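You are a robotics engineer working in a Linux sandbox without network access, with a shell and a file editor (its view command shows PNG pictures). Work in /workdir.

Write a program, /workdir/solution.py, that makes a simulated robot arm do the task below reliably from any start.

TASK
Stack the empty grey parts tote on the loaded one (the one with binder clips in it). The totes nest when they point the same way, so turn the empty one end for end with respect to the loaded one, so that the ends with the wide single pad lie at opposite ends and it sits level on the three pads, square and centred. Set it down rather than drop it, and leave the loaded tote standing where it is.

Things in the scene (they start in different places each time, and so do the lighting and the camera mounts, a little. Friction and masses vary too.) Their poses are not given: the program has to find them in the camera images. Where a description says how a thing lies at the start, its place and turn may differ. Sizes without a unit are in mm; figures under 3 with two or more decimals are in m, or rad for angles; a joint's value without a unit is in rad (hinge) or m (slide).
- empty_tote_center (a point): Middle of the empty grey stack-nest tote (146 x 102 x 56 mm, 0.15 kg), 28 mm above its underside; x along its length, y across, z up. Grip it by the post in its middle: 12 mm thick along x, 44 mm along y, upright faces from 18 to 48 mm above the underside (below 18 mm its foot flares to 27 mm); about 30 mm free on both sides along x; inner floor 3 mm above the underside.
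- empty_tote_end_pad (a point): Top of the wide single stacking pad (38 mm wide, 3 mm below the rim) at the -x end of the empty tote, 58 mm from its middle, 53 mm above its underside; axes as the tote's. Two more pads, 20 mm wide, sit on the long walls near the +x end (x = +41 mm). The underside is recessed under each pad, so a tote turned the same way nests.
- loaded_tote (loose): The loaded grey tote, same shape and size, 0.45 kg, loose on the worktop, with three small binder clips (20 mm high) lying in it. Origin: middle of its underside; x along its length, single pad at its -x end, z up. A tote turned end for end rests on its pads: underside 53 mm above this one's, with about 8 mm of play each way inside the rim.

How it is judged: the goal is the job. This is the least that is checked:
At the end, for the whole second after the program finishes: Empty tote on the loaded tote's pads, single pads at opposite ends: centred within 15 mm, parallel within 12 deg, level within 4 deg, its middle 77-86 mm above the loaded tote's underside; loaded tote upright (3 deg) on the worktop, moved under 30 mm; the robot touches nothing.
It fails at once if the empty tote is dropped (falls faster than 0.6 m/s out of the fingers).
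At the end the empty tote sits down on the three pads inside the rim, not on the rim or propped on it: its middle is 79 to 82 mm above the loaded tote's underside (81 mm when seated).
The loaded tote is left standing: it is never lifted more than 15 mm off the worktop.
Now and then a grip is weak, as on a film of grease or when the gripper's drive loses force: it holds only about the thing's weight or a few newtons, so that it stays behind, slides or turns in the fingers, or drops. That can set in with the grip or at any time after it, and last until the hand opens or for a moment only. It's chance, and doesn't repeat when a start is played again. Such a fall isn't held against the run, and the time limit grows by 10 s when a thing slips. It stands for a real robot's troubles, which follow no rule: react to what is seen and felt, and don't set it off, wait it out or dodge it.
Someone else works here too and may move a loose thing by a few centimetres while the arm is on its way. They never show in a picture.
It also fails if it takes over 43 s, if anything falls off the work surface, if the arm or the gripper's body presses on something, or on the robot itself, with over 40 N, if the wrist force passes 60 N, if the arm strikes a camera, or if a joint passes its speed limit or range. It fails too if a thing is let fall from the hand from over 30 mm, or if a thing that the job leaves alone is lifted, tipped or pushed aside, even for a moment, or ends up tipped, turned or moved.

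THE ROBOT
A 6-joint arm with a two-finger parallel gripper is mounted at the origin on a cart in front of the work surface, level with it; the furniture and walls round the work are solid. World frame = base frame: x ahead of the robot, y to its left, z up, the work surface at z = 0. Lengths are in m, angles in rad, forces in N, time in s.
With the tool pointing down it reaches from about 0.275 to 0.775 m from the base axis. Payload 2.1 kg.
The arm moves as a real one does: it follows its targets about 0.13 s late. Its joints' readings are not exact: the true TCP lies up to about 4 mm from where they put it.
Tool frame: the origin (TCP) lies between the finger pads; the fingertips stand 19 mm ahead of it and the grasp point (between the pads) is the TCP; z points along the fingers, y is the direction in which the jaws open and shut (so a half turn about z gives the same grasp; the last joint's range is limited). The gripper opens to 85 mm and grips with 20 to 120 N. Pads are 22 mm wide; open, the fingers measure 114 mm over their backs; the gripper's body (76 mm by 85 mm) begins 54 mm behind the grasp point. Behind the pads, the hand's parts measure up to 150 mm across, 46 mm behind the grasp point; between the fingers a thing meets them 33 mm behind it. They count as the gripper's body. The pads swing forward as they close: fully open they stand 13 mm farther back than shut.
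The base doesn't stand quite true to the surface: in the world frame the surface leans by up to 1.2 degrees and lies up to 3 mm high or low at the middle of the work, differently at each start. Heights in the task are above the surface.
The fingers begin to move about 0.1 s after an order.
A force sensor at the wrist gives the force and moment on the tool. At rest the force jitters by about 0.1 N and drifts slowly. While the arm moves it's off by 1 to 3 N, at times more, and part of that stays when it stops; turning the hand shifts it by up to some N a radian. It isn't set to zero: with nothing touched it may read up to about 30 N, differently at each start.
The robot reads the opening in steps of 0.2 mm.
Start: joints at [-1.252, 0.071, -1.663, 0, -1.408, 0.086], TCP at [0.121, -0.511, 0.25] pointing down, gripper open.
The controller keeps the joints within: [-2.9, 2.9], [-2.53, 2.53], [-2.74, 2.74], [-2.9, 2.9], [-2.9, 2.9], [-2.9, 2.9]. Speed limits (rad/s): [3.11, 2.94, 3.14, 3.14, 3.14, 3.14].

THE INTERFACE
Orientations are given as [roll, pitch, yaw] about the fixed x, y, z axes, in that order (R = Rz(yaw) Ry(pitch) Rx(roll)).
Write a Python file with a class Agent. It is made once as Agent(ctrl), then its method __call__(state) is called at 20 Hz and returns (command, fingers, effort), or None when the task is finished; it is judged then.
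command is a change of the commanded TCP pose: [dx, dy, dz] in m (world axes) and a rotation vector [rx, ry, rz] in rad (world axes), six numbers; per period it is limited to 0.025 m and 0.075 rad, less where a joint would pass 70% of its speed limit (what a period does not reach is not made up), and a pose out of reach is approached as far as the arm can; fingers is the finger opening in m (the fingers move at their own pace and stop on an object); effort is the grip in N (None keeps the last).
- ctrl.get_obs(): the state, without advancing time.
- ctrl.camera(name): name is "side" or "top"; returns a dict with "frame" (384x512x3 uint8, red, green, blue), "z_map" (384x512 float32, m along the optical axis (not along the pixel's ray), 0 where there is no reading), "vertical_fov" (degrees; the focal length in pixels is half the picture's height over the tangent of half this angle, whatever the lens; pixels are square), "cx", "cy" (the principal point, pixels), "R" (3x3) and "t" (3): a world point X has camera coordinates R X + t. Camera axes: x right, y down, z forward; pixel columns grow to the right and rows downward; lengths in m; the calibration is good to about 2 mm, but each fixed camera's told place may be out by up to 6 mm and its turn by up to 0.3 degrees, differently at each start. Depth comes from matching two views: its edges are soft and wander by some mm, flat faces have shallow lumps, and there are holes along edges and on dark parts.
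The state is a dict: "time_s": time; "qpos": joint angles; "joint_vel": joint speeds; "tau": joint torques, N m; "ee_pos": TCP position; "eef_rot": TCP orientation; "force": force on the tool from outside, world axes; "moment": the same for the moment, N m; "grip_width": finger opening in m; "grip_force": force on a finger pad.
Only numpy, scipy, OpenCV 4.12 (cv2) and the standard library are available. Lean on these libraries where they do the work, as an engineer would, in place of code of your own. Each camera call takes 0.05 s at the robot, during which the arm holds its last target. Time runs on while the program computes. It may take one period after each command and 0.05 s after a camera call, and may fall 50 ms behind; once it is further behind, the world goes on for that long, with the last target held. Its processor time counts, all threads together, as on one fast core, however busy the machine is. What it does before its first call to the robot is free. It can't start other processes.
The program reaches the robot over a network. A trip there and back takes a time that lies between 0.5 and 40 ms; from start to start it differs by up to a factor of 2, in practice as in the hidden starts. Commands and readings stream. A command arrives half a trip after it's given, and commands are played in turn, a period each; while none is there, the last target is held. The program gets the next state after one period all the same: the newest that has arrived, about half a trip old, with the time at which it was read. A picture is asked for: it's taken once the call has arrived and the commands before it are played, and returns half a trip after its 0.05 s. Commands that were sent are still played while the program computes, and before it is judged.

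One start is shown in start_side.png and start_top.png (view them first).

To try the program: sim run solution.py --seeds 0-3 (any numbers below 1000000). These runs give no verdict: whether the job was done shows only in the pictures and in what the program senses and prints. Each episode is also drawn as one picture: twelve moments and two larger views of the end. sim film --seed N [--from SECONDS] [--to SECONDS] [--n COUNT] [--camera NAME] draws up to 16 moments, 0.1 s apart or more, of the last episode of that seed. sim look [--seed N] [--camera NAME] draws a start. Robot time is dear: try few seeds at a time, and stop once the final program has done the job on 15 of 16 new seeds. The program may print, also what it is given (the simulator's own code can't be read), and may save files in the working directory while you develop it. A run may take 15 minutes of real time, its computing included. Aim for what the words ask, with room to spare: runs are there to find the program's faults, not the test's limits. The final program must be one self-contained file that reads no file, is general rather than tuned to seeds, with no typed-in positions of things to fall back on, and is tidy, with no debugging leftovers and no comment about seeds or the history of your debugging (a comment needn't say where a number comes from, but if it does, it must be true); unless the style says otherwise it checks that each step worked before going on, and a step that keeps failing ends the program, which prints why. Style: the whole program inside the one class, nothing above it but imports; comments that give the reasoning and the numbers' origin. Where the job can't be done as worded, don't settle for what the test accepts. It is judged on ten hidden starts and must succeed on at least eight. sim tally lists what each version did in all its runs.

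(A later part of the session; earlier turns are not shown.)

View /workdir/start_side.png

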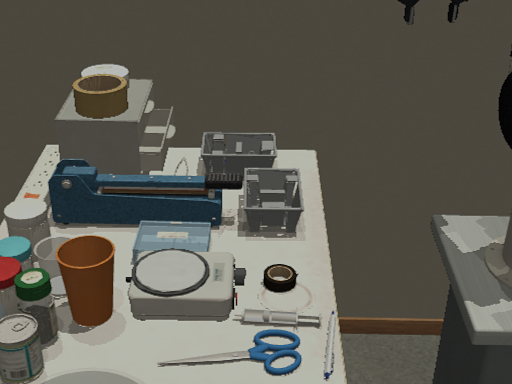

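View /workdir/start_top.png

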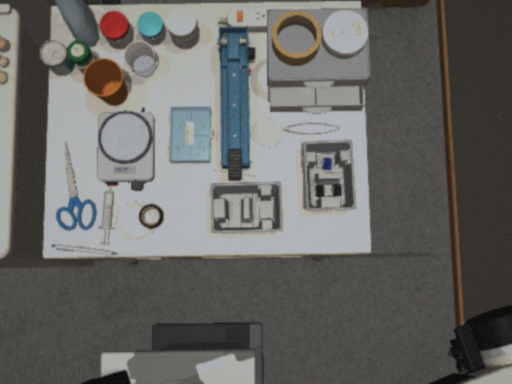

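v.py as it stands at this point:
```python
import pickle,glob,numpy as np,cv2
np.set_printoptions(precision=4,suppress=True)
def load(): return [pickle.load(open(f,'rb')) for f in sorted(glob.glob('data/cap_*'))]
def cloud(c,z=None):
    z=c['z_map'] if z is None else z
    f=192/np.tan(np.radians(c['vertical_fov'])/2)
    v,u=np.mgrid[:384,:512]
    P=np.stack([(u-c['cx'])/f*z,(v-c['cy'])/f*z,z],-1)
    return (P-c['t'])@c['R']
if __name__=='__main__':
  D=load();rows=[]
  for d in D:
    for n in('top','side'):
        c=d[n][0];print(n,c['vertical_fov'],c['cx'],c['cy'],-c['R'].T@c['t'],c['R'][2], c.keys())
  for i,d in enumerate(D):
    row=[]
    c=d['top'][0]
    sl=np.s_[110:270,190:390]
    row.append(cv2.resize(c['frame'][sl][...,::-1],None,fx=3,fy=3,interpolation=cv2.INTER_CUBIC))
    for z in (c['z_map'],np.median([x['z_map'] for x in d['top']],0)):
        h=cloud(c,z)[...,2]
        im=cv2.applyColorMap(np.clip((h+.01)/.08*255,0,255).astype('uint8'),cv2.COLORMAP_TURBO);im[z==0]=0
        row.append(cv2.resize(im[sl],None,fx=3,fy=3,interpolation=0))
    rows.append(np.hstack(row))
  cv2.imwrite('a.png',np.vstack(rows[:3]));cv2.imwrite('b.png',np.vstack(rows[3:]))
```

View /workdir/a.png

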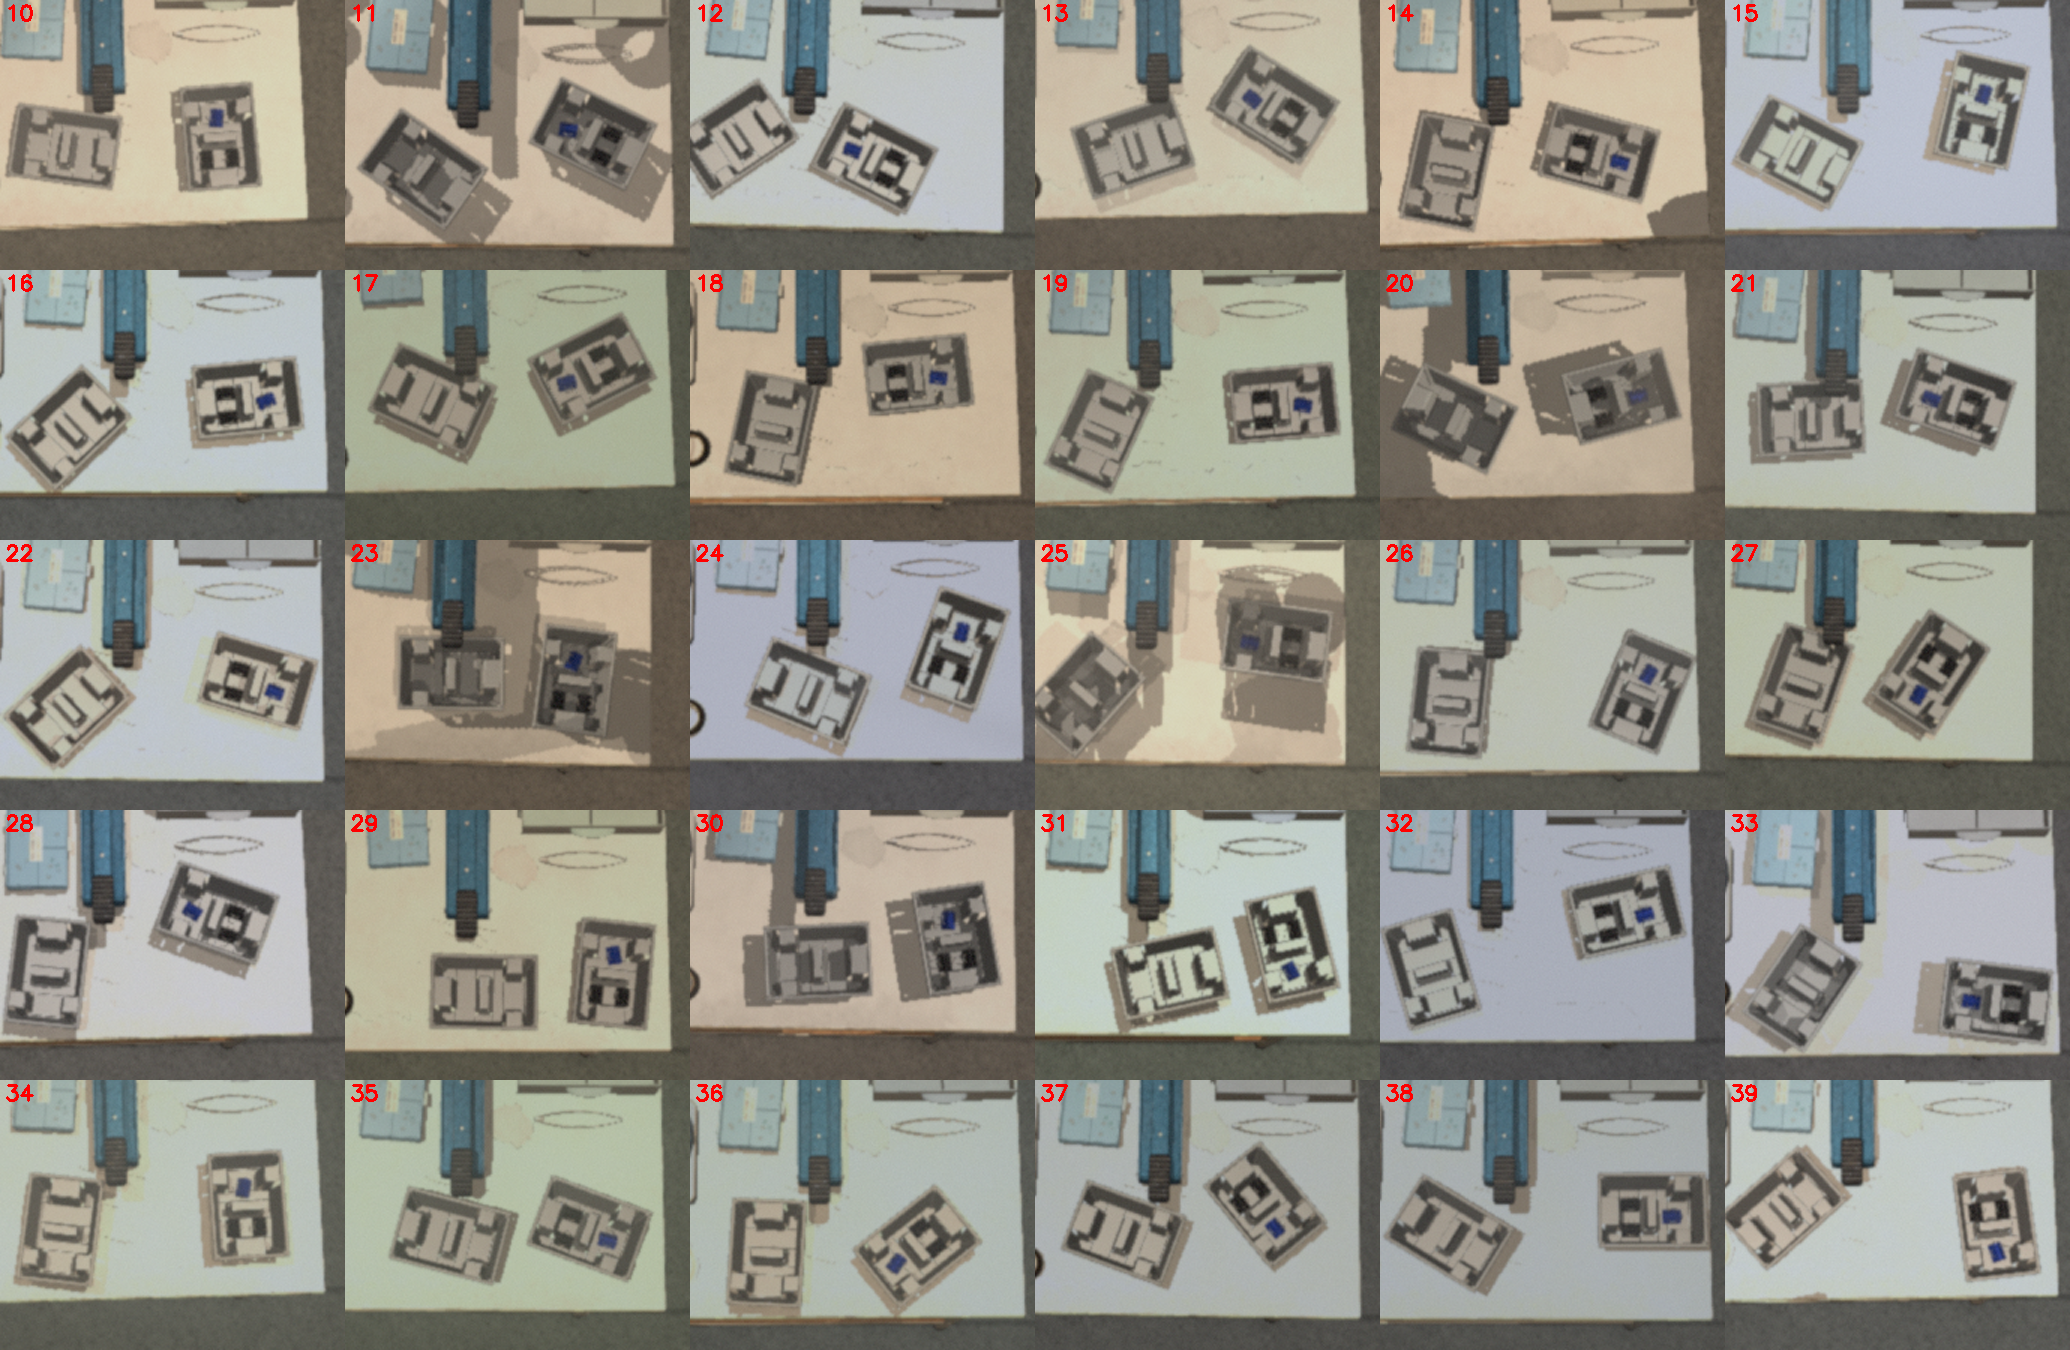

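```bash
cd /workdir; cat > solution.py <<'E'
import itertools

import cv2
import numpy as np
from scipy import ndimage, optimize
from scipy.spatial.transform import Rotation


class Agent:
    """Stacks the empty tote, turned end for end, on the loaded one.

    The top camera's depth finds the totes and maps the clutter. The edges of rim, pads and post in
    both colour pictures then fix a tote's pose to about a millimetre. The cameras' and the arm's
    errors together exceed the 8 mm of play, so the held tote is lined up with the loaded one as
    both appear in the same pictures, where those errors cancel.

    Poses are 4x4 matrices, or vectors [x, y, z, tilt about x, tilt about y, yaw] for interpolating.
    A tote's frame is at the middle of its underside. The hand's frame is the tool's, turned so that
    z points back up the fingers; y is still the jaws' direction.
    """

    class Setback(Exception):
        """A step did not work; the job is taken up again from a fresh look."""

    class Hopeless(Exception):
        """The job cannot go on."""

    PERIOD = 0.05
    ATTEMPTS = 5

    # The tote, from the task's description; the underside is the rim less the wall and the play.
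    RIM = np.array([0.073, 0.051])
    UNDERSIDE = np.array([0.062, 0.040])
    RIM_Z, PAD_Z = 0.056, 0.053

    GRIP_Z = 0.042  # puts the fingertips at 23 mm, 5 mm above the flare of the post's foot
    OPENING = 0.036  # 12 mm free on each side of the post, and as much behind the fingers
    EFFORT = 40.0  # ample for a 1.5 N tote
    STAND_OFF = 0.052  # back from the grip, so that the fingertips clear the rim by 19 mm
    TRAVEL_Z = 0.17  # the fingertips pass 40 mm above a stack of two totes
    CARRY_GAP = 0.020  # above the loaded tote's rim: low, so that a slip has little way to fall
    MARGIN = 0.012  # from clutter: the depth's wandering edges plus the calibration's error
    WRIST_RANGE = 2.7  # the last joint's 2.9 rad, less room for the hand's lean and for corrections
    TURN_RATE = 1.35  # rad/s, 90% of what a command may ask for

    # The hand as boxes that reach back up the arm: half size in x and y, and where each begins
    # behind the grasp point. Fingers, their links (two steps, for the 36 mm opening) and body.
    HAND = np.array([[0.012, 0.033, -0.019], [0.020, 0.052, 0.020],
                     [0.020, 0.070, 0.040], [0.038, 0.043, 0.054]])

    # Edge match (see edge_match): a tote in plain view gives about 0.6, chance about 0.2.
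    SEEN = 0.3

    def __init__(self, ctrl):
        cv2.setNumThreads(1)
        self.ctrl = ctrl
        self.rng = np.random.default_rng(0)
        self.build_edge_model()
        self.build_depth_model()
        self.camera_shift = {"top": np.zeros(3), "side": np.zeros(3)}
        self.depth_bias = 0.0
        self.fingers = self.OPENING
        self.state = self.target = self.home = None
        self.empty = self.loaded = self.clutter = None
        self.hold = None  # the tote's pose in the hand's frame, while it is held
        self.job = self.run()

    def __call__(self, state):
        self.state = state
        try:
            return next(self.job, None)
        except self.Hopeless as why:
            print(f"Giving up: {why}.")
            return None

    # ------------------------------------------------------------------ the job

    def run(self):
        self.target = np.r_[self.state["ee_pos"], 0.0, 0.0, self.state["eef_rot"][2]]
        self.home = self.target.copy()
        self.survey()
        for _ in range(self.ATTEMPTS):
            try:
                turn = yield from self.pick()
                yield from self.carry(turn)
                yield from self.stack(turn)
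            except self.Setback as why:
                print(f"{self.state['time_s']:.1f} s: {why}; looking again.")
                yield from self.withdraw()
                self.find_again()
            if self.seated(np.pi):
                print("The empty tote sits on the loaded one's pads.")
                return
        raise self.Hopeless(f"the tote is not stacked after {self.ATTEMPTS} attempts")

    def pick(self):
        """Grips the empty tote's post. Returns the yaw it is to have on the loaded tote."""
        for _ in range(3):
            grip, turn = self.choose_grip()
            yield from self.approach(self.empty @ grip @ self.shift(z=self.STAND_OFF))
            # Someone may have moved a tote while the arm was on its way.
            expected = self.empty
            self.empty = self.track(self.look(), expected, "the empty tote")
            moved = self.vector(np.linalg.inv(expected) @ self.empty)
            if np.linalg.norm(moved[:3]) < 0.004 and abs(moved[5]) < 0.05:
                break
        else:
            raise self.Setback("the empty tote does not stay in one place")

        # Slowly while the fingertips pass the rim, the pads and the top of the post.
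        for height, speed in ((0.042, 0.05), (0.018, 0.022), (0.0, 0.05)):
            if (yield from self.feel(self.empty @ grip @ self.shift(z=height), speed, 7.0)):
                raise self.Setback("the fingers met something on the way to the post")
        yield from self.settle()
        yield from self.set_fingers(0.0)
        if self.state["grip_width"] > 0.014:
            # Wider than the post's 12 mm: the fingertips are on its flared foot.
            yield from self.set_fingers(self.OPENING)
            grip = self.shift(z=0.007) @ grip
            yield from self.move(self.empty @ grip, 0.05)
            yield from self.set_fingers(0.0)
        if not 0.009 < self.state["grip_width"] < 0.014:
            raise self.Setback(f"the fingers shut to {self.state['grip_width'] * 1000:.0f} mm, not on the post")
        self.hold = np.linalg.inv(grip)
        return turn

    def carry(self, turn):
        """Takes the gripped tote out from the clutter and to just above the loaded one."""
        start = self.vector(self.held())
        height = self.loaded[2, 3] + self.RIM_Z + self.CARRY_GAP
        on_worktop = start[2] < self.loaded[2, 3] + 0.010
        level = self.vector(self.loaded)[3:5]
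        if on_worktop:
            # The sealer's handle can overhang the rim by 30 mm, some 17 mm above it, so the
            # tote is first only eased off the worktop and drawn out sideways.
            eased = start + [0, 0, 0.006, 0, 0, 0]
            free = self.way_out(eased)
            yield from self.move_tote([eased, free], 0.08)
            raised = np.r_[free[:2], height, level, free[5]]
            yield from self.move_tote([raised], 0.15)
        else:
            # Tilted or on top of the other tote: its lowest edge has to clear before it is levelled.
            droop = self.UNDERSIDE @ np.abs(self.held()[2, :2])
            free = np.r_[start[:2], max(height + droop, start[2] + 0.012), start[3:]]
            raised = np.r_[free[:3], level, free[5]]
            yield from self.move_tote([free, raised], 0.10)

        views = self.look()
        slip = self.measure_hold(views)
        if on_worktop and (slip[2] < -0.006 or abs(slip[3]) > 0.1):
            # A grip that has begun to give is not trusted with the journey.
            yield from self.lower(self.matrix(np.r_[free[:2], start[2], level, free[5]]))
            yield from self.let_go()
            raise self.Setback("the tote slipped in the fingers and was put down")
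        self.loaded = self.track(views, self.loaded, "the loaded tote", behind=self.empty, must=False)
        yield from self.move_tote(self.route(self.seat(turn, self.RIM_Z + self.CARRY_GAP)), 0.25)

    def stack(self, turn):
        """Lines the held tote up with the loaded one, sets it down and checks the result."""
        for _ in range(4):
            views = self.look()
            self.measure_hold(views)
            self.loaded = self.track(views, self.loaded, "the loaded tote", behind=self.empty, must=False)
            above = self.seat(turn, self.RIM_Z + self.CARRY_GAP)
            error = self.vector(np.linalg.inv(above) @ self.empty)
            if np.linalg.norm(error[:2]) > 0.008 or np.linalg.norm(error[3:]) > 0.08:
                yield from self.move_tote(self.route(above), 0.15)
                continue
            yield from self.lower(self.seat(turn))
            views = self.look()
            self.measure_hold(views)
            self.loaded = self.track(views, self.loaded, "the loaded tote", behind=self.empty, must=False)
            if self.seated(turn):
                break
            yield from self.move_tote([self.vector(self.shift(z=self.CARRY_GAP) @ self.held())], 0.10)
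        else:
            yield from self.lower(self.seat(turn))
        yield from self.let_go()
        views = self.look()
        self.empty = self.fit(views, self.empty, [0.012, 0.012, 0.008, 0.12, 0.12, 0.1])
        self.loaded = self.track(views, self.loaded, "the loaded tote", behind=self.empty, must=False)
        if self.confidence(views, self.empty) < self.SEEN or not self.seated(turn):
            raise self.Setback("the tote is not seen seated after letting go")

    def lower(self, rest):
        """Sets the held tote down at the pose `rest`, the last few millimetres by feel."""
        hand = rest @ np.linalg.inv(self.hold)
        gap = max(self.held()[2, 3] - rest[2, 3], 0.010)
        yield from self.move_tote([self.vector(self.shift(z=z) @ rest) for z in (gap, 0.008)], 0.06)
        # At 10 mm/s the arm's lag presses with about 12 N. A weak grip may give way before
        # anything is felt, so the descent ends in any case 5 mm below the expected contact.
        yield from self.feel(self.shift(z=-0.005) @ hand, 0.010, 3.5)
        yield from self.settle()

    def let_go(self):
        self.hold = None
        yield from self.set_fingers(self.OPENING - 0.004)
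        yield from self.move(self.matrix(self.target) @ self.shift(z=self.STAND_OFF + 0.01), 0.12)
        self.fingers = self.OPENING

    def withdraw(self):
        """Takes the empty hand back to where it started, out of both cameras' way."""
        yield from self.settle()
        if self.hold is not None and self.state["grip_width"] > 0.006:
            # Still holding the tote: it goes down onto whatever is below before the hand opens.
            drop = self.held()[2, 3] - self.loaded[2, 3] + 0.005
            yield from self.feel(self.shift(z=-drop) @ self.matrix(self.target), 0.02, 4.0)
        if self.fingers < self.OPENING and self.state["grip_width"] > 0.006:
            yield from self.set_fingers(self.OPENING)
        self.hold = None
        back = self.vector(self.matrix(self.target) @ self.shift(z=0.04), self.target[5])
        up = np.r_[back[:2], max(back[2], self.TRAVEL_Z), back[3:]]
        yield from self.follow([back, up], 0.25, settle=False)
        self.fingers = self.OPENING
        # Swinging the first joint alone is quickest: the wrist keeps its angle.
        yaw = up[5] + self.bearing(self.home) - self.bearing(up)
        yield from self.follow([np.r_[self.home[:5], yaw]], 0.4)

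    def seat(self, turn, height=None):
        """The pose on the loaded tote: on its pads end for end, else across its rim."""
        if height is None:
            height = self.PAD_Z if turn == np.pi else self.RIM_Z
        return self.loaded @ self.matrix([0, 0, height, 0, 0, turn])

    def seated(self, turn):
        """Within 5 mm and 3 degrees the underside is inside the 8 mm of play, clear of the rim."""
        error = self.vector(np.linalg.inv(self.seat(turn)) @ self.empty)
        return bool(np.all(np.abs(error) < [0.005, 0.005, 0.004, 0.05, 0.04, 0.05]))

    # ------------------------------------------------------------------ planning

    def choose_grip(self):
        """The hand's pose in the empty tote's frame, and the yaw to give it on the loaded tote.

        The post's flat faces let the hand shift along it and lean about the jaws' axis, which it
        does only to keep clear of clutter. If neither half turn of the hand leaves the wrist enough
        range, the tote is first laid across the loaded one, to be gripped anew from there.
        """
        near = self.clutter_near(self.empty[:2, 3], 0.16)

        def merit(choice):
            along, rise, lean = choice
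            hand = self.empty @ self.matrix([0, along, self.GRIP_Z + rise, lean, 0, np.pi / 2])
            local = self.into(hand, near)
            room = min(self.box_distance(local[:, :2], box[:2], box[2] - local[:, 2]).min(initial=1.0)
                       for box in self.HAND)
            return (min(room, self.MARGIN) - 0.15 * abs(along) - 0.4 * rise
                    - 0.006 * np.arccos(min(hand[2, 2], 1.0)))

        along, rise, lean = max(itertools.product((0, -0.008, 0.008), (0, 0.006), np.linspace(-0.45, 0.45, 7)),
                                key=merit)
        # Leaning dips a corner of the 22 mm wide pads.
        rise += 0.006 * abs(lean)
        grips = [self.matrix([0, along, self.GRIP_Z + rise, lean, 0, yaw]) for yaw in (np.pi / 2, -np.pi / 2)]
        for turns in ((np.pi,), (np.pi / 2, -np.pi / 2)):
            options = []
            for grip, turn in itertools.product(grips, turns):
                first, last = self.wrist(self.empty @ grip), self.wrist(self.seat(turn) @ grip)
                now = self.state["qpos"][5]
                if max(abs(first), abs(last)) < self.WRIST_RANGE:
                    options.append((abs(last - first) + 0.3 * abs(first - now), grip, turn))
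            if options:
                return min(options, key=lambda option: option[0])[1:]
        raise self.Hopeless("no grip keeps the wrist within its range")

    def way_out(self, pose):
        """The nearest place at this height from which the tote can rise clear of everything."""
        outline = self.edge_points[:3, self.outer_edge].T @ self.loaded[:3, :3].T + self.loaded[:3, 3]
        near = np.vstack([self.clutter_near(pose[:2], 0.17), outline])
        steps = np.arange(-0.056, 0.057, 0.007)
        offsets = np.array([[x, y, 0, 0, 0, 0] for x in steps for y in steps])
        at_start = self.room(pose[None], near)[0]
        # Only what is taller than the rim can hang over it; nothing else may be passed through.
        passed = self.room(pose + offsets / 2, near[near[:, 2] < self.RIM_Z + 0.01])
        room = np.minimum(self.room(pose + offsets, near), self.MARGIN)
        merit = room - 0.1 * np.linalg.norm(offsets, axis=1) + np.minimum(passed - min(at_start, 0.004), 0)
        return pose + offsets[np.argmax(merit)]

    def route(self, goal):
        """Waypoints for the held tote: as low, straight and smooth as the clutter allows."""
        start = self.vector(self.held())
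        goal = self.vector(goal)
        hand = self.matrix(goal) @ np.linalg.inv(self.hold)
        goal[5] = start[5] + self.reach(hand)[5] - self.target[5]
        near = self.clutter_near((start[:2] + goal[:2]) / 2, np.linalg.norm(goal[:2] - start[:2]) / 2 + 0.16)
        near = near[near[:, 2] > min(start[2], goal[2]) - self.MARGIN]
        needed = min(self.room(np.array([start, goal]), near).min() - 0.001, self.MARGIN)
        s = np.linspace(0, 1, 33)
        inward = -goal[:2] / np.linalg.norm(goal[:2])
        # In order of preference: bow towards the robot, and turn late or early on the way.
        for bow, (begin, end) in itertools.product(np.arange(0, 0.11, 0.015),
                                                   ((0, 1), (0.4, 1), (0, 0.5), (0.7, 1), (0, 0.25))):
            path = start + s[:, None] * (goal - start)
            path[:, :2] += bow * np.sin(np.pi * s)[:, None] * inward
            path[:, 5] = np.interp(s, [begin, end], [start[5], goal[5]])
            if self.room(path, near).min() >= needed and self.over_worktop(path[:, :2]):
                return path
        # No way round, so over the top of whatever the tote would sweep.
        path = start + s[:, None] * (goal - start)
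        while self.room(path, near).min() < self.MARGIN:
            path[:, 2] += 0.005
        return np.vstack([path, goal])

    def room(self, poses, points):
        """For each pose vector of the level tote, its least distance from the points' columns."""
        offset = points[None] - poses[:, None, :3]
        cos, sin = np.cos(poses[:, 5:]), np.sin(poses[:, 5:])
        local = np.stack([cos * offset[..., 0] + sin * offset[..., 1],
                          cos * offset[..., 1] - sin * offset[..., 0]], axis=-1)
        taper = np.clip(offset[..., 2:] / self.RIM_Z, 0, 1)
        half = self.UNDERSIDE + taper * (self.RIM - self.UNDERSIDE)
        return self.box_distance(local, half, -offset[..., 2]).min(axis=1, initial=1.0)

    @staticmethod
    def box_distance(xy, half, below):
        """Signed distance from a box that is open upwards, for points `below` its bottom."""
        excess = np.concatenate([np.abs(xy) - half, below[..., None]], axis=-1)
        return np.linalg.norm(np.maximum(excess, 0), axis=-1) + np.minimum(excess.max(axis=-1), 0)

    def clutter_near(self, xy, radius):
        return self.clutter[np.linalg.norm(self.clutter[:, :2] - xy, axis=1) < radius]

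    def over_worktop(self, path):
        """True if the tote's middle keeps 35 mm inside the edge, so that a slip lands on the worktop."""
        return all(cv2.pointPolygonTest(self.worktop, (float(x), float(y)), True) > 0.035 for x, y in path[::4])

    @staticmethod
    def bearing(pose):
        """The first joint's angle. The start pose shows the tool 45 mm to the right of the arm's plane."""
        return np.arctan2(pose[1], pose[0]) + np.arcsin(0.045 / np.hypot(pose[0], pose[1]))

    def wrist(self, hand):
        """The last joint's angle: with the tool down, the first joint's less the tool's yaw."""
        pose = self.vector(hand)
        return self.wrap(self.bearing(pose) - pose[5])

    def reach(self, hand):
        """The hand's pose as a vector, with the yaw that the wrist gets to within its range."""
        pose = self.vector(hand)
        pose[5] = self.bearing(pose) - self.wrist(hand)
        return pose

    # ------------------------------------------------------------------ motion

    def command(self, pose):
        turn = Rotation.from_matrix(self.matrix(pose)[:3, :3] @ self.matrix(self.target)[:3, :3].T)
        step = np.r_[pose[:3] - self.target[:3], turn.as_rotvec()]
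        self.target = np.array(pose)
        return step, self.fingers, self.EFFORT

    def hand(self):
        """The hand's pose as the joints read it."""
        pose = np.eye(4)
        pose[:3, :3] = Rotation.from_euler("xyz", self.state["eef_rot"]).as_matrix() @ np.diag([1, -1, -1])
        pose[:3, 3] = self.state["ee_pos"]
        return pose

    def held(self):
        return self.matrix(self.target) @ self.hold

    def settle(self):
        """Waits for the arm to catch up. If it stops short, its target did too, so that is adopted."""
        for count in range(16):
            yield self.command(self.target)
            if count >= 3 and np.abs(self.state["joint_vel"]).max() < 0.02:
                break
        actual = self.vector(self.hand(), self.target[5])
        if np.linalg.norm(actual[:3] - self.target[:3]) > 0.005 or abs(actual[5] - self.target[5]) > 0.02:
            self.target = actual

    def set_fingers(self, opening):
        """The fingers start 0.1 s after the order and then move at some 140 mm/s."""
        self.fingers = opening
        for count in range(20):
            width = self.state["grip_width"]
            yield self.command(self.target)
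            if count >= 6 and abs(self.state["grip_width"] - width) < 0.0003:
                break

    def follow(self, waypoints, speed, settle=True, guard=None):
        """Moves the hand through pose vectors, with 0.25 s ramps of speed."""
        path = np.vstack([self.target, *waypoints])
        legs = np.diff(path, axis=0)
        durations = np.maximum(np.linalg.norm(legs[:, :3], axis=1) / speed,
                               np.linalg.norm(legs[:, 3:], axis=1) / self.TURN_RATE)
        times = np.r_[0, np.cumsum(durations + 1e-6)]
        ticks = self.PERIOD * np.arange(-3, times[-1] / self.PERIOD + 5)
        poses = np.column_stack([np.interp(ticks, times, column) for column in path.T])
        force = self.state["force"]
        for pose in ndimage.uniform_filter1d(poses, 5, axis=0, mode="nearest")[2:-2]:
            yield self.command(pose)
            self.check_grip()
            if guard and np.linalg.norm(self.state["force"] - force) > guard:
                yield self.command(self.backed_off())
                raise self.Setback("the hand bumped into something")
        if settle:
            yield from self.settle()
            self.check_grip()

    def check_grip(self):
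        if self.hold is not None and self.state["grip_width"] < 0.006:
            raise self.Setback("the tote slipped out of the fingers")

    def backed_off(self):
        """The target drawn back to where the arm is, as far as one command can."""
        change = self.vector(self.hand(), self.target[5]) - self.target
        return self.target + change / max(1, np.linalg.norm(change[:3]) / 0.02, np.linalg.norm(change[3:]) / 0.06)

    def move(self, hand, speed):
        yield from self.follow([self.vector(hand, self.target[5])], speed)

    def move_tote(self, waypoints, speed):
        """Moves the held tote through pose vectors less than a half turn apart."""
        hands = np.array([self.vector(self.matrix(pose) @ np.linalg.inv(self.hold)) for pose in waypoints])
        hands[:, 5] = np.unwrap(np.r_[self.target[5], hands[:, 5]])[1:]
        # Motion alone upsets the force reading by 3 N and at times more; 20 N is a collision.
        yield from self.follow(hands, speed, guard=20.0)

    def approach(self, hand):
        """Brings the empty hand to a pose over a tote, from above unless it is there already."""
        goal = self.reach(hand)
        waypoints = [goal]
        if np.linalg.norm(goal[:2] - self.target[:2]) > 0.008 or abs(goal[5] - self.target[5]) > 0.3:
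            height = max(self.TRAVEL_Z - 0.02, goal[2])
            here = np.r_[self.target[:2], max(height, self.target[2]), self.target[3:]]
            waypoints = [here, np.r_[goal[:2], height, goal[3:]], goal]
        yield from self.follow(waypoints, 0.35)

    def feel(self, hand, speed, limit):
        """Moves the hand in a line until something pushes up with `limit` N. True if it did."""
        start, goal = self.target, self.vector(hand, self.target[5])
        count = int(np.linalg.norm(goal[:3] - start[:3]) / (speed * self.PERIOD)) + 1
        force = self.state["force"][2]
        for pose in np.linspace(start, goal, count + 1)[1:]:
            yield self.command(pose)
            self.check_grip()
            if self.state["force"][2] - force > limit:
                yield self.command(self.backed_off())
                return True
        return False

    # ------------------------------------------------------------------ finding the totes

    def survey(self):
        """The first look: worktop, totes, clutter, and the two cameras brought into agreement."""
        top = self.view("top", frames=3)
        plane = self.fit_worktop(top)
        totes = []
        for guess in self.candidates(top, plane, 2):
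            x, y, *_, yaw = self.vector(guess)
            flat = self.matrix([x, y, 0, plane[1], -plane[0], yaw])
            flat[2, 3] = plane[:2] @ [x, y]
            totes.append(flat)
        # The worktop is within 3 mm of z = 0 at the work, which is better than the depth can tell.
        middle = np.mean([tote[2, 3] for tote in totes])
        self.depth_bias = plane[2] + middle
        totes = [self.fit([top], self.shift(z=-middle) @ tote, [0.012, 0.012, 0, 0, 0, 0.15]) for tote in totes]
        if min(self.confidence([top], tote) for tote in totes) < self.SEEN:
            raise self.Hopeless("the top camera does not show two totes")
        totes.sort(key=lambda tote: self.blueness(top, tote))

        # The side camera's error shows as a shift of both totes across its line of sight. Along x
        # both cameras measure equally well, so there they meet half way.
        side = self.view("side")
        seen = [self.fit([side], tote, [0.04, 0.04, 0, 0, 0, 0.03]) for tote in totes]
        trust = [max(self.confidence([side], tote) - self.SEEN, 1e-6) for tote in seen]
        offset = np.average([(a - b)[:3, 3] for a, b in zip(seen, totes)], axis=0, weights=trust)
        sight = totes[0][:3, 3] - side["origin"]
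        offset -= sight * (sight @ offset) / (sight @ sight)
        self.camera_shift["top"] = np.array([offset[0] / 2, 0, 0])
        self.camera_shift["side"] = self.camera_shift["top"] - offset
        totes = [self.shift(*self.camera_shift["top"]) @ tote for tote in totes]

        points = top["points"][::2, ::2].reshape(-1, 3) + self.camera_shift["top"] - [0, 0, self.depth_bias]
        self.map_clutter(points, totes)
        views = self.look()
        self.empty, self.loaded = (self.fit(views, tote, [0.003, 0.003, 0.004, 0, 0, 0.02]) for tote in totes)

    @staticmethod
    def fit_worktop(top):
        """The plane z = a x + b y + c, fitted to ever closer points so that the clutter drops out."""
        points = top["points"][::4, ::4].reshape(-1, 3)
        points = points[(points[:, 0] > 0.275) & (np.abs(points[:, 2]) < 0.02)]
        design = np.c_[points[:, :2], np.ones(len(points))]
        plane = np.array([0, 0, np.median(points[:, 2])])
        for band in (0.012, 0.008, 0.005, 0.004, 0.004):
            close = np.abs(design @ plane - points[:, 2]) < band
            plane = np.linalg.lstsq(design[close], points[close, 2], rcond=None)[0]
        return plane

    def map_clutter(self, points, totes):
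        """Keeps the worktop's outline and the points of everything on it but the totes."""
        points = points[points[:, 0] > 0.275]
        height = self.into(totes[0], points)[:, 2]
        flat = points[np.abs(height) < 0.006, :2]
        self.worktop = cv2.convexHull(flat.astype(np.float32))
        keep = height > 0.012  # above the depth's lumps
        for tote in totes:
            local = self.into(tote, points)
            keep &= np.any(np.abs(local[:, :2]) > self.RIM + 0.012, axis=1) | (local[:, 2] > self.RIM_Z + 0.010)
        self.clutter = points[keep]

    def find_again(self):
        """After a setback the empty tote may lie anywhere near, also tilted or on the loaded one."""
        views = self.look(frames=2)
        top = views[0]
        best = self.SEEN
        found = None
        for guess in self.candidates(top, np.zeros(3), 6, around=self.loaded[:2, 3]):
            tote = self.settle_in_depth(top, guess)
            if np.abs(tote - self.loaded)[:3, 3].max() < 0.012 or self.blueness(top, tote) > 0.2:
                continue
            tote = self.fit(views, tote, [0.010, 0.010, 0.010, 0.15, 0.15, 0.12])
            confidence = self.confidence(views, tote)
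            if confidence > best:
                best, found = confidence, tote
        if found is None:
            raise self.Hopeless("the empty tote is not seen lying open side up")
        self.empty = found
        self.loaded = self.track(views, self.loaded, "the loaded tote", behind=found, must=False)

    def candidates(self, top, plane, count, around=None):
        """Level poses at which the height map best matches a tote's relief."""
        low, high = ((0.20, -0.60), (0.90, 0.40)) if around is None else (around - (0.25, 0.25), around + (0.25, 0.45))
        axes = [np.arange(a, b, self.cell) for a, b in zip(low, high)]
        grid = np.stack(np.meshgrid(*axes, [0.04], indexing="ij"), axis=-1)[:, :, 0]
        height = top["points"] @ np.r_[-plane[:2], 1] - plane[2]
        height = cv2.GaussianBlur(np.clip(height, 0, 0.14).astype(np.float32), (0, 0), 1)
        height = cv2.remap(height, self.project(top, grid), None, cv2.INTER_LINEAR)
        # A little noise keeps the normalised match defined over blank regions.
        relief = self.relief(height) + self.rng.normal(0, 0.001, height.shape).astype(np.float32)
        match = np.array([cv2.matchTemplate(relief, template, cv2.TM_CCOEFF_NORMED, mask=mask)
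                          for _, template, mask in self.templates])
        half = len(self.templates[0][1]) // 2
        found = []
        for _ in range(count):
            k, i, j = np.unravel_index(np.nanargmax(match), match.shape)
            found.append(self.matrix([*grid[i + half, j + half, :2], 0, 0, 0, self.templates[k][0]]))
            # Two totes side by side are 100 mm apart; a fallen one may overlap the other.
            reach, turns = (18, range(len(match))) if around is None else (8, np.arange(k - 6, k + 7) % len(match))
            match[turns, max(i - reach, 0):i + reach + 1, max(j - reach, 0):j + reach + 1] = -1
        return found

    def settle_in_depth(self, top, guess):
        """Gives a level guess its height and tilt, by laying the tote's inside onto the depth."""
        heights = top["points"][..., 2].astype(np.float32)

        def gaps(poses):
            points = (poses[:, :3] @ self.surface).transpose(0, 2, 1)
            return cv2.remap(heights, self.project(top, points), None, cv2.INTER_LINEAR) - points[..., 2]

        guess = self.shift(z=np.median(gaps(guess[None]))) @ guess
        return self.search(lambda poses: np.mean(1 / (1 + (gaps(poses) / 0.008) ** 2), axis=1),
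                           guess, [0.025, 0.025, 0.02, 0.8, 0.7, 0.3], 512)

    def blueness(self, top, tote):
        """How far the bluest of a tote's inside stands out from its grey: one of the clips is blue."""
        inside = self.surface[:, np.abs(self.surface[1]) < 0.03]
        pixels = self.project(top, (tote[:3] @ inside).T[None])
        red, green, blue = cv2.remap(top["frame"], pixels, None, cv2.INTER_LINEAR)[0].T + 5.0
        ratio = np.log(blue / np.maximum(red, green))
        return np.percentile(ratio, 98) - np.median(ratio)

    def track(self, views, tote, name, behind=None, must=True):
        """Finds a resting tote again, allowing for a shove of a few centimetres."""
        views = self.unhidden(views, tote, behind)
        near = self.fit(views, tote, [0.004, 0.004, 0, 0, 0, 0.03])
        far = self.fit(views, tote, [0.055, 0.055, 0, 0, 0, 0.35])
        # The wide search has more chances of a false match, so it has to be clearly better.
        scores = self.edge_match(views, np.array([near, far]))
        found = far if scores[1] > 1.1 * scores[0] else near
        if self.confidence(views, found) >= self.SEEN:
            return found
        if must:
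            raise self.Setback(f"{name} is not where it was")
        return tote

    def measure_hold(self, views):
        """Sees how the tote lies in the hand. Returns its shift from where it was thought to be.

        Between flat pads it can slide along y and z and roll about x; the rest is calibration.
        """
        expected = self.hand() @ self.hold
        views = self.unhidden(views, expected)
        near = self.fit(views, expected, [0.015, 0.015, 0.005, 0.03, 0.02, 0.03])
        far = self.fit(views, near, [0.004, 0.02, 0.028, 0.5, 0, 0.02])
        scores = self.edge_match(views, np.array([near, far]))
        found = far if scores[1] > 1.1 * scores[0] else near
        if self.confidence(views, found) < self.SEEN:
            found = expected
        self.empty = found
        self.hold = np.linalg.inv(self.hand()) @ found
        return self.vector(np.linalg.inv(expected) @ found)

    # ------------------------------------------------------------------ pictures and edge matching

    def look(self, frames=1):
        return [self.view("top", frames), self.view("side")]

    def view(self, name, frames=1):
        """A picture with its projection, world points and softly saturated log-brightness gradient."""
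        shots = [self.ctrl.camera(name) for _ in range(frames)]
        shot = shots[0]
        rows, columns = shot["z_map"].shape
        focal = rows / 2 / np.tan(np.radians(shot["vertical_fov"]) / 2)
        lens = np.array([[focal, 0, shot["cx"]], [0, focal, shot["cy"]], [0, 0, 1]])
        origin = self.camera_shift[name] - shot["R"].T @ shot["t"]

        depths = np.array([each["z_map"] for each in shots])
        readings = np.count_nonzero(depths, axis=0)
        far = np.float32(3.0)
        depth = np.where(readings > 0, depths.sum(axis=0) / np.maximum(readings, 1), far).astype(np.float32)
        # Holes lie along edges and on dark parts; to be safe they count as the nearer thing.
        for _ in range(5):
            depth = np.where(depth == far, cv2.erode(depth, np.ones((3, 3), np.uint8)), depth)
        if name == "top":
            depth += self.depth_bias
        v, u = np.mgrid[:rows, :columns].astype(np.float32)
        rays = cv2.transform(np.dstack([u, v, np.ones_like(u)]), shot["R"].T @ np.linalg.inv(lens))

        frame = np.mean([each["frame"] for each in shots], axis=0, dtype=np.float32)
        # In the logarithm an edge is as strong in shadow as in light.
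        brightness = np.log(cv2.cvtColor(frame, cv2.COLOR_RGB2GRAY) + 10)
        gradient = np.dstack([cv2.Sobel(brightness, -1, 1, 0), cv2.Sobel(brightness, -1, 0, 1)]) / 8
        gradient /= np.sqrt(gradient[..., :1] ** 2 + gradient[..., 1:] ** 2 + 0.08 ** 2)
        return {"frame": frame, "origin": origin, "points": rays * depth[..., None] + origin.astype(np.float32),
                "projection": lens @ np.c_[shot["R"], -shot["R"] @ origin],
                "edges": np.dstack([gradient, np.ones_like(u)])}

    @staticmethod
    def project(view, points):
        image = points @ view["projection"][:, :3].T + view["projection"][:, 3]
        return (image[..., :2] / image[..., 2:]).astype(np.float32)

    def unhidden(self, views, tote, behind=None):
        """The views with the arm, and the tote at the pose `behind`, blanked out."""
        ceiling = tote[2, 3] + self.RIM_Z + self.RIM @ np.abs(tote[2, :2]) + 0.03
        blanked = []
        for view in views:
            hidden = (view["points"][..., 2] > ceiling).astype(np.uint8)
            if behind is not None:
                corners = self.project(view, self.corners @ behind[:3, :3].T + behind[:3, 3])
                cv2.fillConvexPoly(hidden, cv2.convexHull(np.rint(corners).astype(np.int32)), 1)
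            hidden = cv2.dilate(hidden, np.ones((3, 3), np.uint8))
            blanked.append({**view, "edges": view["edges"] * (1 - hidden)[..., None]})
        return blanked

    def edge_samples(self, view, poses):
        """For each pose and model edge point: the step in brightness across it, and if it is in view."""
        projection = (view["projection"] @ poses).astype(np.float32)
        image, along = projection @ self.edge_points, projection @ self.edge_directions
        u, v = image[:, 0] / image[:, 2], image[:, 1] / image[:, 2]
        du, dv = along[:, 0] - u * along[:, 2], along[:, 1] - v * along[:, 2]
        sample = cv2.remap(view["edges"], u, v, cv2.INTER_LINEAR)
        step = (sample[..., 0] * dv - sample[..., 1] * du) / np.sqrt(du * du + dv * dv)
        # Upward faces are brighter than the walls, but outside the rim may be light or dark;
        # there the step counts either way, less what plain noise would give.
        return np.where(self.outer_edge, np.abs(step) - 0.15 * sample[..., 2], step), sample[..., 2]

    def edge_match(self, views, poses):
        return sum(self.edge_samples(view, poses)[0].mean(axis=1) for view in views)

    def confidence(self, views, tote):
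        """The mean match of the edge points in view; too few of them (under a quarter) count against it."""
        steps, in_view = np.sum([self.edge_samples(view, tote[None]) for view in views], axis=(0, 2, 3))
        return steps / max(in_view, len(self.outer_edge) / 4)

    def fit(self, views, guess, span):
        # A match is some 5 mm and 0.08 rad wide; scatter enough samples to land in it.
        cells = np.prod(np.maximum(2 * np.array(span) / ([0.005] * 3 + [0.08] * 3), 1))
        return self.search(lambda poses: self.edge_match(views, poses), guess, span, int(np.clip(2 * cells, 200, 6000)))

    def search(self, score, guess, span, samples):
        """The best-scoring pose within ±span of the guess, in its own frame, turning about the post."""
        span = np.array(span, float)
        free = span > 0

        def poses(unit):
            change = np.zeros((len(unit), 6))
            change[:, free] = unit * span[free]
            return guess @ self.shift(z=self.GRIP_Z) @ self.matrix(change) @ self.shift(z=-self.GRIP_Z)

        scatter = self.rng.uniform(-1, 1, (samples, free.sum()))
        scatter[0] = 0
        scores = np.concatenate([score(poses(part)) for part in np.array_split(scatter, samples // 200)])
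        best = optimize.differential_evolution(
            lambda unit: -score(poses(unit.T)), [(-1, 1)] * free.sum(), init=scatter[np.argsort(-scores)[:48]],
            maxiter=50, tol=0.002, polish=False, vectorized=True, updating="deferred", seed=self.rng)
        return poses(best.x[None])[0]

    # ------------------------------------------------------------------ the tote's model

    def build_edge_model(self):
        """Points along the outlines of the upward faces, each running with its face on the left.

        In mm. The rim's width and the pads' inner edges were measured in the top camera's pictures.
        """
        def rectangle(x, y):
            return [(x, y), (-x, y), (-x, -y), (x, -y), (x, y)]

        outlines = [(rectangle(73.3, 51.3), 56), (rectangle(68.5, 46.5)[::-1], 56), (rectangle(6, 22), 48),
                    ([(-66, -19), (-45.5, -19), (-45.5, 19), (-66, 19)], 53),
                    ([(31, 44), (31, 26), (51, 26), (51, 44)], 53),
                    ([(51, -44), (51, -26), (31, -26), (31, -44)], 53)]
        points, directions, outer = [], [], []
        for index, (corners, z) in enumerate(outlines):
            for a, b in zip(np.array(corners[:-1]), np.array(corners[1:])):
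                count = max(2, int(np.linalg.norm(b - a) / 6))
                for s in (np.arange(count) + 0.5) / count:
                    points.append([*(a + s * (b - a)) / 1000, z / 1000, 1])
                    directions.append([*(b - a) / 1000, 0, 0])
                    outer.append(index == 0)
        self.edge_points, self.edge_directions = (np.array(each, np.float32).T for each in (points, directions))
        self.outer_edge = np.array(outer)
        self.corners = np.array([[*half * sign, z] for half, z in ((self.UNDERSIDE, 0), (self.RIM, self.RIM_Z))
                                 for sign in itertools.product((-1, 1), repeat=2)])

    def build_depth_model(self):
        """The tote's heights, blurred as the depth shows them: as surface points and as templates."""
        x, y = np.mgrid[-96:97, -96:97]
        height = np.clip(56 - 5.5 * np.minimum(70 - abs(x), 48 - abs(y)), 3, 56)
        height[(abs(x) < 6) & (abs(y) < 22)] = 48
        height[(x < -45) & (abs(y) < 19) | (abs(x - 41) < 10) & (abs(y) > 26)] = 53
        height[(abs(x) > 73) | (abs(y) > 51)] = 0
        height = ndimage.gaussian_filter(height / 1000, 4).astype(np.float32)
        inside = (abs(x) <= 66) & (abs(y) <= 42) & (x % 6 == 0) & (y % 6 == 0)
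        self.surface = np.array([x[inside] / 1000, y[inside] / 1000, height[inside], np.ones(inside.sum())])

        self.cell = 0.004
        outline = ((abs(x) < 80) & (abs(y) < 58)).astype(np.float32)
        self.templates = []
        for degrees in np.arange(0, 360, 7.5):
            turning = cv2.getRotationMatrix2D((96, 96), degrees, 1)
            turned, mask = (cv2.warpAffine(each, turning, x.shape)[::4, ::4].copy() for each in (height, outline))
            self.templates.append((np.radians(degrees), self.relief(turned), np.round(mask)))

    @staticmethod
    def relief(height):
        """A height map less its broad trend, so that a raised or tilted tote still matches."""
        return height - cv2.GaussianBlur(height, (0, 0), 4)

    # ------------------------------------------------------------------ poses

    @staticmethod
    def matrix(pose):
        pose = np.asarray(pose, float)
        rotation = Rotation.from_rotvec(pose[..., 3:] * [1, 1, 0]) * Rotation.from_rotvec(pose[..., 3:] * [0, 0, 1])
        result = np.zeros(pose.shape[:-1] + (4, 4))
        result[..., :3, :3], result[..., :3, 3], result[..., 3, 3] = rotation.as_matrix(), pose[..., :3], 1
        return result

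    def vector(self, pose, near_yaw=0.0):
        axis = np.cross([0, 0, 1], pose[:3, 2])
        sine = np.linalg.norm(axis)
        tilt = axis * np.arctan2(sine, pose[2, 2]) / max(sine, 1e-12)
        upright = Rotation.from_rotvec(-tilt).as_matrix() @ pose[:3, :3]
        yaw = np.arctan2(upright[1, 0], upright[0, 0])
        return np.r_[pose[:3, 3], tilt[:2], near_yaw + self.wrap(yaw - near_yaw)]

    @staticmethod
    def shift(x=0.0, y=0.0, z=0.0):
        pose = np.eye(4)
        pose[:3, 3] = x, y, z
        return pose

    @staticmethod
    def into(pose, points):
        """World points in the pose's frame."""
        return (points - pose[:3, 3]) @ pose[:3, :3]

    @staticmethod
    def wrap(angle):
        return (angle + np.pi) % (2 * np.pi) - np.pi
E
cat > off.py <<'E'
from v import *
import time, solution
class Fake:
    def __init__(s,d): s.d=d; s.i=0
    def camera(s,n): s.i+=1; return s.d[n][s.i%len(s.d[n])]
def draw(a,views,poses,k=3):
    out=[]
    for v,(x0,y0) in zip(views,((165,110),(165,95))):
        im=cv2.resize(np.clip(v['frame'][y0:y0+180,x0:x0+220,::-1]*1.3,0,255).astype('uint8'),None,fx=k,fy=k,interpolation=2)
        for T,col in zip(poses,((0,0,255),(0,255,0),(255,0,0))):
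            for p in a.project(v,(T[:3]@a.edge_points).T): cv2.circle(im,(int((p[0]-x0+.5)*k),int((p[1]-y0+.5)*k)),1,col,-1)
        out.append(im)
    return out
if __name__=='__main__':
  rows=[]
  for d in load():
    a=solution.Agent(Fake(d)); a.state=d['st']; t=time.process_time(); a.survey(); print('t',time.process_time()-t,a.camera_shift,a.depth_bias)
    V=a.look()
    for T in(a.empty,a.loaded): print(a.vector(T),[round(float(a.confidence([v],T)),2) for v in V],a.blueness(V[0],T))
    t=time.process_time(); g,turn=a.choose_grip(); print('grip',a.vector(g),turn,time.process_time()-t)
    a.hold=np.linalg.inv(g); s=a.vector(a.empty)+[0,0,.006,0,0,0]; t=time.process_time(); f=a.way_out(s); print('out',f-s,time.process_time()-t)
    f[2]=a.loaded[2,3]+.076; a.target=a.reach(a.matrix(f)@g); t=time.process_time(); r=a.route(a.seat(turn,.076)); print('route',r[:,2].max(),r[:,0].min(),r[-1,5]-r[0,5],time.process_time()-t)
    im=np.zeros((540,660,3),'uint8'); px=lambda p:(int((.1-p[1])*1200),int((.72-p[0])*1200))
    for p in a.clutter: cv2.circle(im,px(p),2,cv2.applyColorMap(np.uint8([[np.clip(p[2]/.12*255,0,255)]]),cv2.COLORMAP_TURBO)[0,0].tolist(),-1)
    for T,c in [(a.matrix(q),(90,90,90)) for q in r[::3]]+[(a.empty,(0,0,255)),(a.loaded,(0,255,0))]:
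        cv2.polylines(im,[np.array([px(p) for p in (a.corners@T[:3,:3].T+T[:3,3])[[4,5,7,6]]])],1,c)
    cv2.polylines(im,[np.array([px(p[0]) for p in a.worktop])],1,(255,255,255))
    rows.append(np.hstack(draw(a,V,[a.empty,a.loaded])+[im]))
    E0=a.empty; t=time.process_time(); a.find_again(); print('again',a.vector(np.linalg.inv(E0)@a.empty),time.process_time()-t)
  cv2.imwrite('a.png',np.vstack(rows[:3]));cv2.imwrite('b.png',np.vstack(rows[3:]))
E
OMP_NUM_THREADS=1 python3 off.py
```

```text
t 0.35115205 {'top': array([-0.0002,  0.    ,  0.    ]), 'side': array([ 0.0002, -0.0005,  0.0008])} -0.005138623260918455
[ 0.4427 -0.1357 -0.0003  0.0015 -0.0185 -1.1966] [0.67, 0.64] 0.031007938
[ 0.4568 -0.3262  0.0002  0.0015 -0.0185  0.2979] [0.64, 0.64] 0.66303927
grip [ 0.      0.      0.042  -0.      0.      1.5708] 3.141592653589793 0.007204396000000002
out [-0.014 -0.014  0.     0.     0.     0.   ] 0.02474565900000003
route 0.07622881991631489 0.42873049332433727 -1.647082374421898 0.0031945130000000654
again [-0.0003 -0.0001  0.0001 -0.0003  0.002  -0.0005] 0.6544606230000003
t 0.3413912029999988 {'top': array([0.001, 0.   , 0.   ]), 'side': array([-0.001 , -0.0053,  0.0076])} 0.005797612332616439
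[ 0.4675 -0.0222  0.0028  0.0168 -0.0036  2.2139] [0.65, 0.65] 0.042811066
[ 0.4645 -0.245  -0.0026  0.0168 -0.0036  0.133 ] [0.66, 0.4] 0.74684954
grip [ 0.      0.      0.042  -0.      0.     -1.5708] 3.141592653589793 0.014813121000001317
out [ 0. -0.  0.  0.  0.  0.] 0.0994749860000006
route 0.0734244983708863 0.41285607501303684 1.060709033195681 0.06222583799999981
again [ 0.0001  0.0003  0.      0.0031 -0.0028 -0.0026] 0.6496548090000012
t 0.3278084220000004 {'top': array([0.0016, 0.    , 0.    ]), 'side': array([-0.0016,  0.0022, -0.0034])} -0.005034199505928204
[ 0.4421 -0.1261 -0.0002  0.0042  0.0175  1.4538] [0.6, 0.7] 0.028460905
[ 0.4818 -0.3128 -0.0007  0.0042  0.0175 -0.3204] [0.6, 0.58] 0.7515848
grip [ 0.      0.      0.042  -0.      0.     -1.5708] 3.141592653589793 0.007125085000001974
out [-0.014  0.     0.     0.     0.     0.   ] 0.020764985999999652
route 0.07528636200962072 0.4281153695584461 1.367395954949414 0.003630111999999741
again [-0.0002  0.0007 -0.0001  0.0094  0.0029 -0.0004] 0.6568093160000004
t 0.3367016389999975 {'top': array([-0.0024,  0.    ,  0.    ]), 'side': array([ 0.0024, -0.0037,  0.0057])} -0.006003844718594312
[ 0.438  -0.1269  0.0024  0.0086 -0.0022 -1.496 ] [0.61, 0.63] 0.028556734
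[ 0.4378 -0.2977 -0.0007  0.0086 -0.0022 -0.036 ] [0.6, 0.66] 0.6965591
grip [ 0.      0.      0.042  -0.      0.      1.5708] 3.141592653589793 0.007169396000001882
out [0. 0. 0. 0. 0. 0.] 0.02339119799999878
route 0.07528124455862659 0.4376082580857563 -1.681614307715955 0.003380172999996489
again [-0.0007 -0.0009 -0.0002 -0.0174  0.0124 -0.0015] 0.572989340999996
t 0.3332553769999933 {'top': array([0.0012, 0.    , 0.    ]), 'side': array([-0.0012, -0.0014,  0.0023])} -0.0007909550831380302
[ 0.4325 -0.0865  0.0024  0.0176  0.0026  1.2723] [0.63, 0.72] 0.040987603
[ 0.4572 -0.2969 -0.0019  0.0176  0.0026  1.671 ] [0.61, 0.68] 0.63577676
grip [ 0.      0.      0.042  -0.      0.     -1.5708] 3.141592653589793 0.007252594999997086
out [ 0. -0.  0.  0.  0.  0.] 0.02746807100000126
route 0.07413225664094009 0.41857281607425734 -2.7428689733602916 0.02878047200000111
again [ 0.0003 -0.0003 -0.0003 -0.0039 -0.0063  0.0024] 0.6097875489999893
t 0.34868160700000317 {'top': array([0.0042, 0.    , 0.    ]), 'side': array([-0.0042,  0.    ,  0.0007])} 0.003916483144296958
[ 0.428  -0.1183  0.0002 -0.0023  0.0171 -1.7379] [0.58, 0.63] 0.035121914
[ 0.4444 -0.3009 -0.0001 -0.0023  0.0171  2.9412] [0.61, 0.6] 0.72567207
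grip [ 0.      0.      0.042  -0.      0.      1.5708] 3.141592653589793 0.00733215600000392
out [ 0. -0.  0.  0.  0.  0.] 0.02077290600000481
route 0.07593681021300455 0.4279960952921293 1.5374464037132483 0.002536001999999371
again [-0.0008 -0.0003 -0.     -0.0049  0.0135  0.0026] 0.6336331469999976
```

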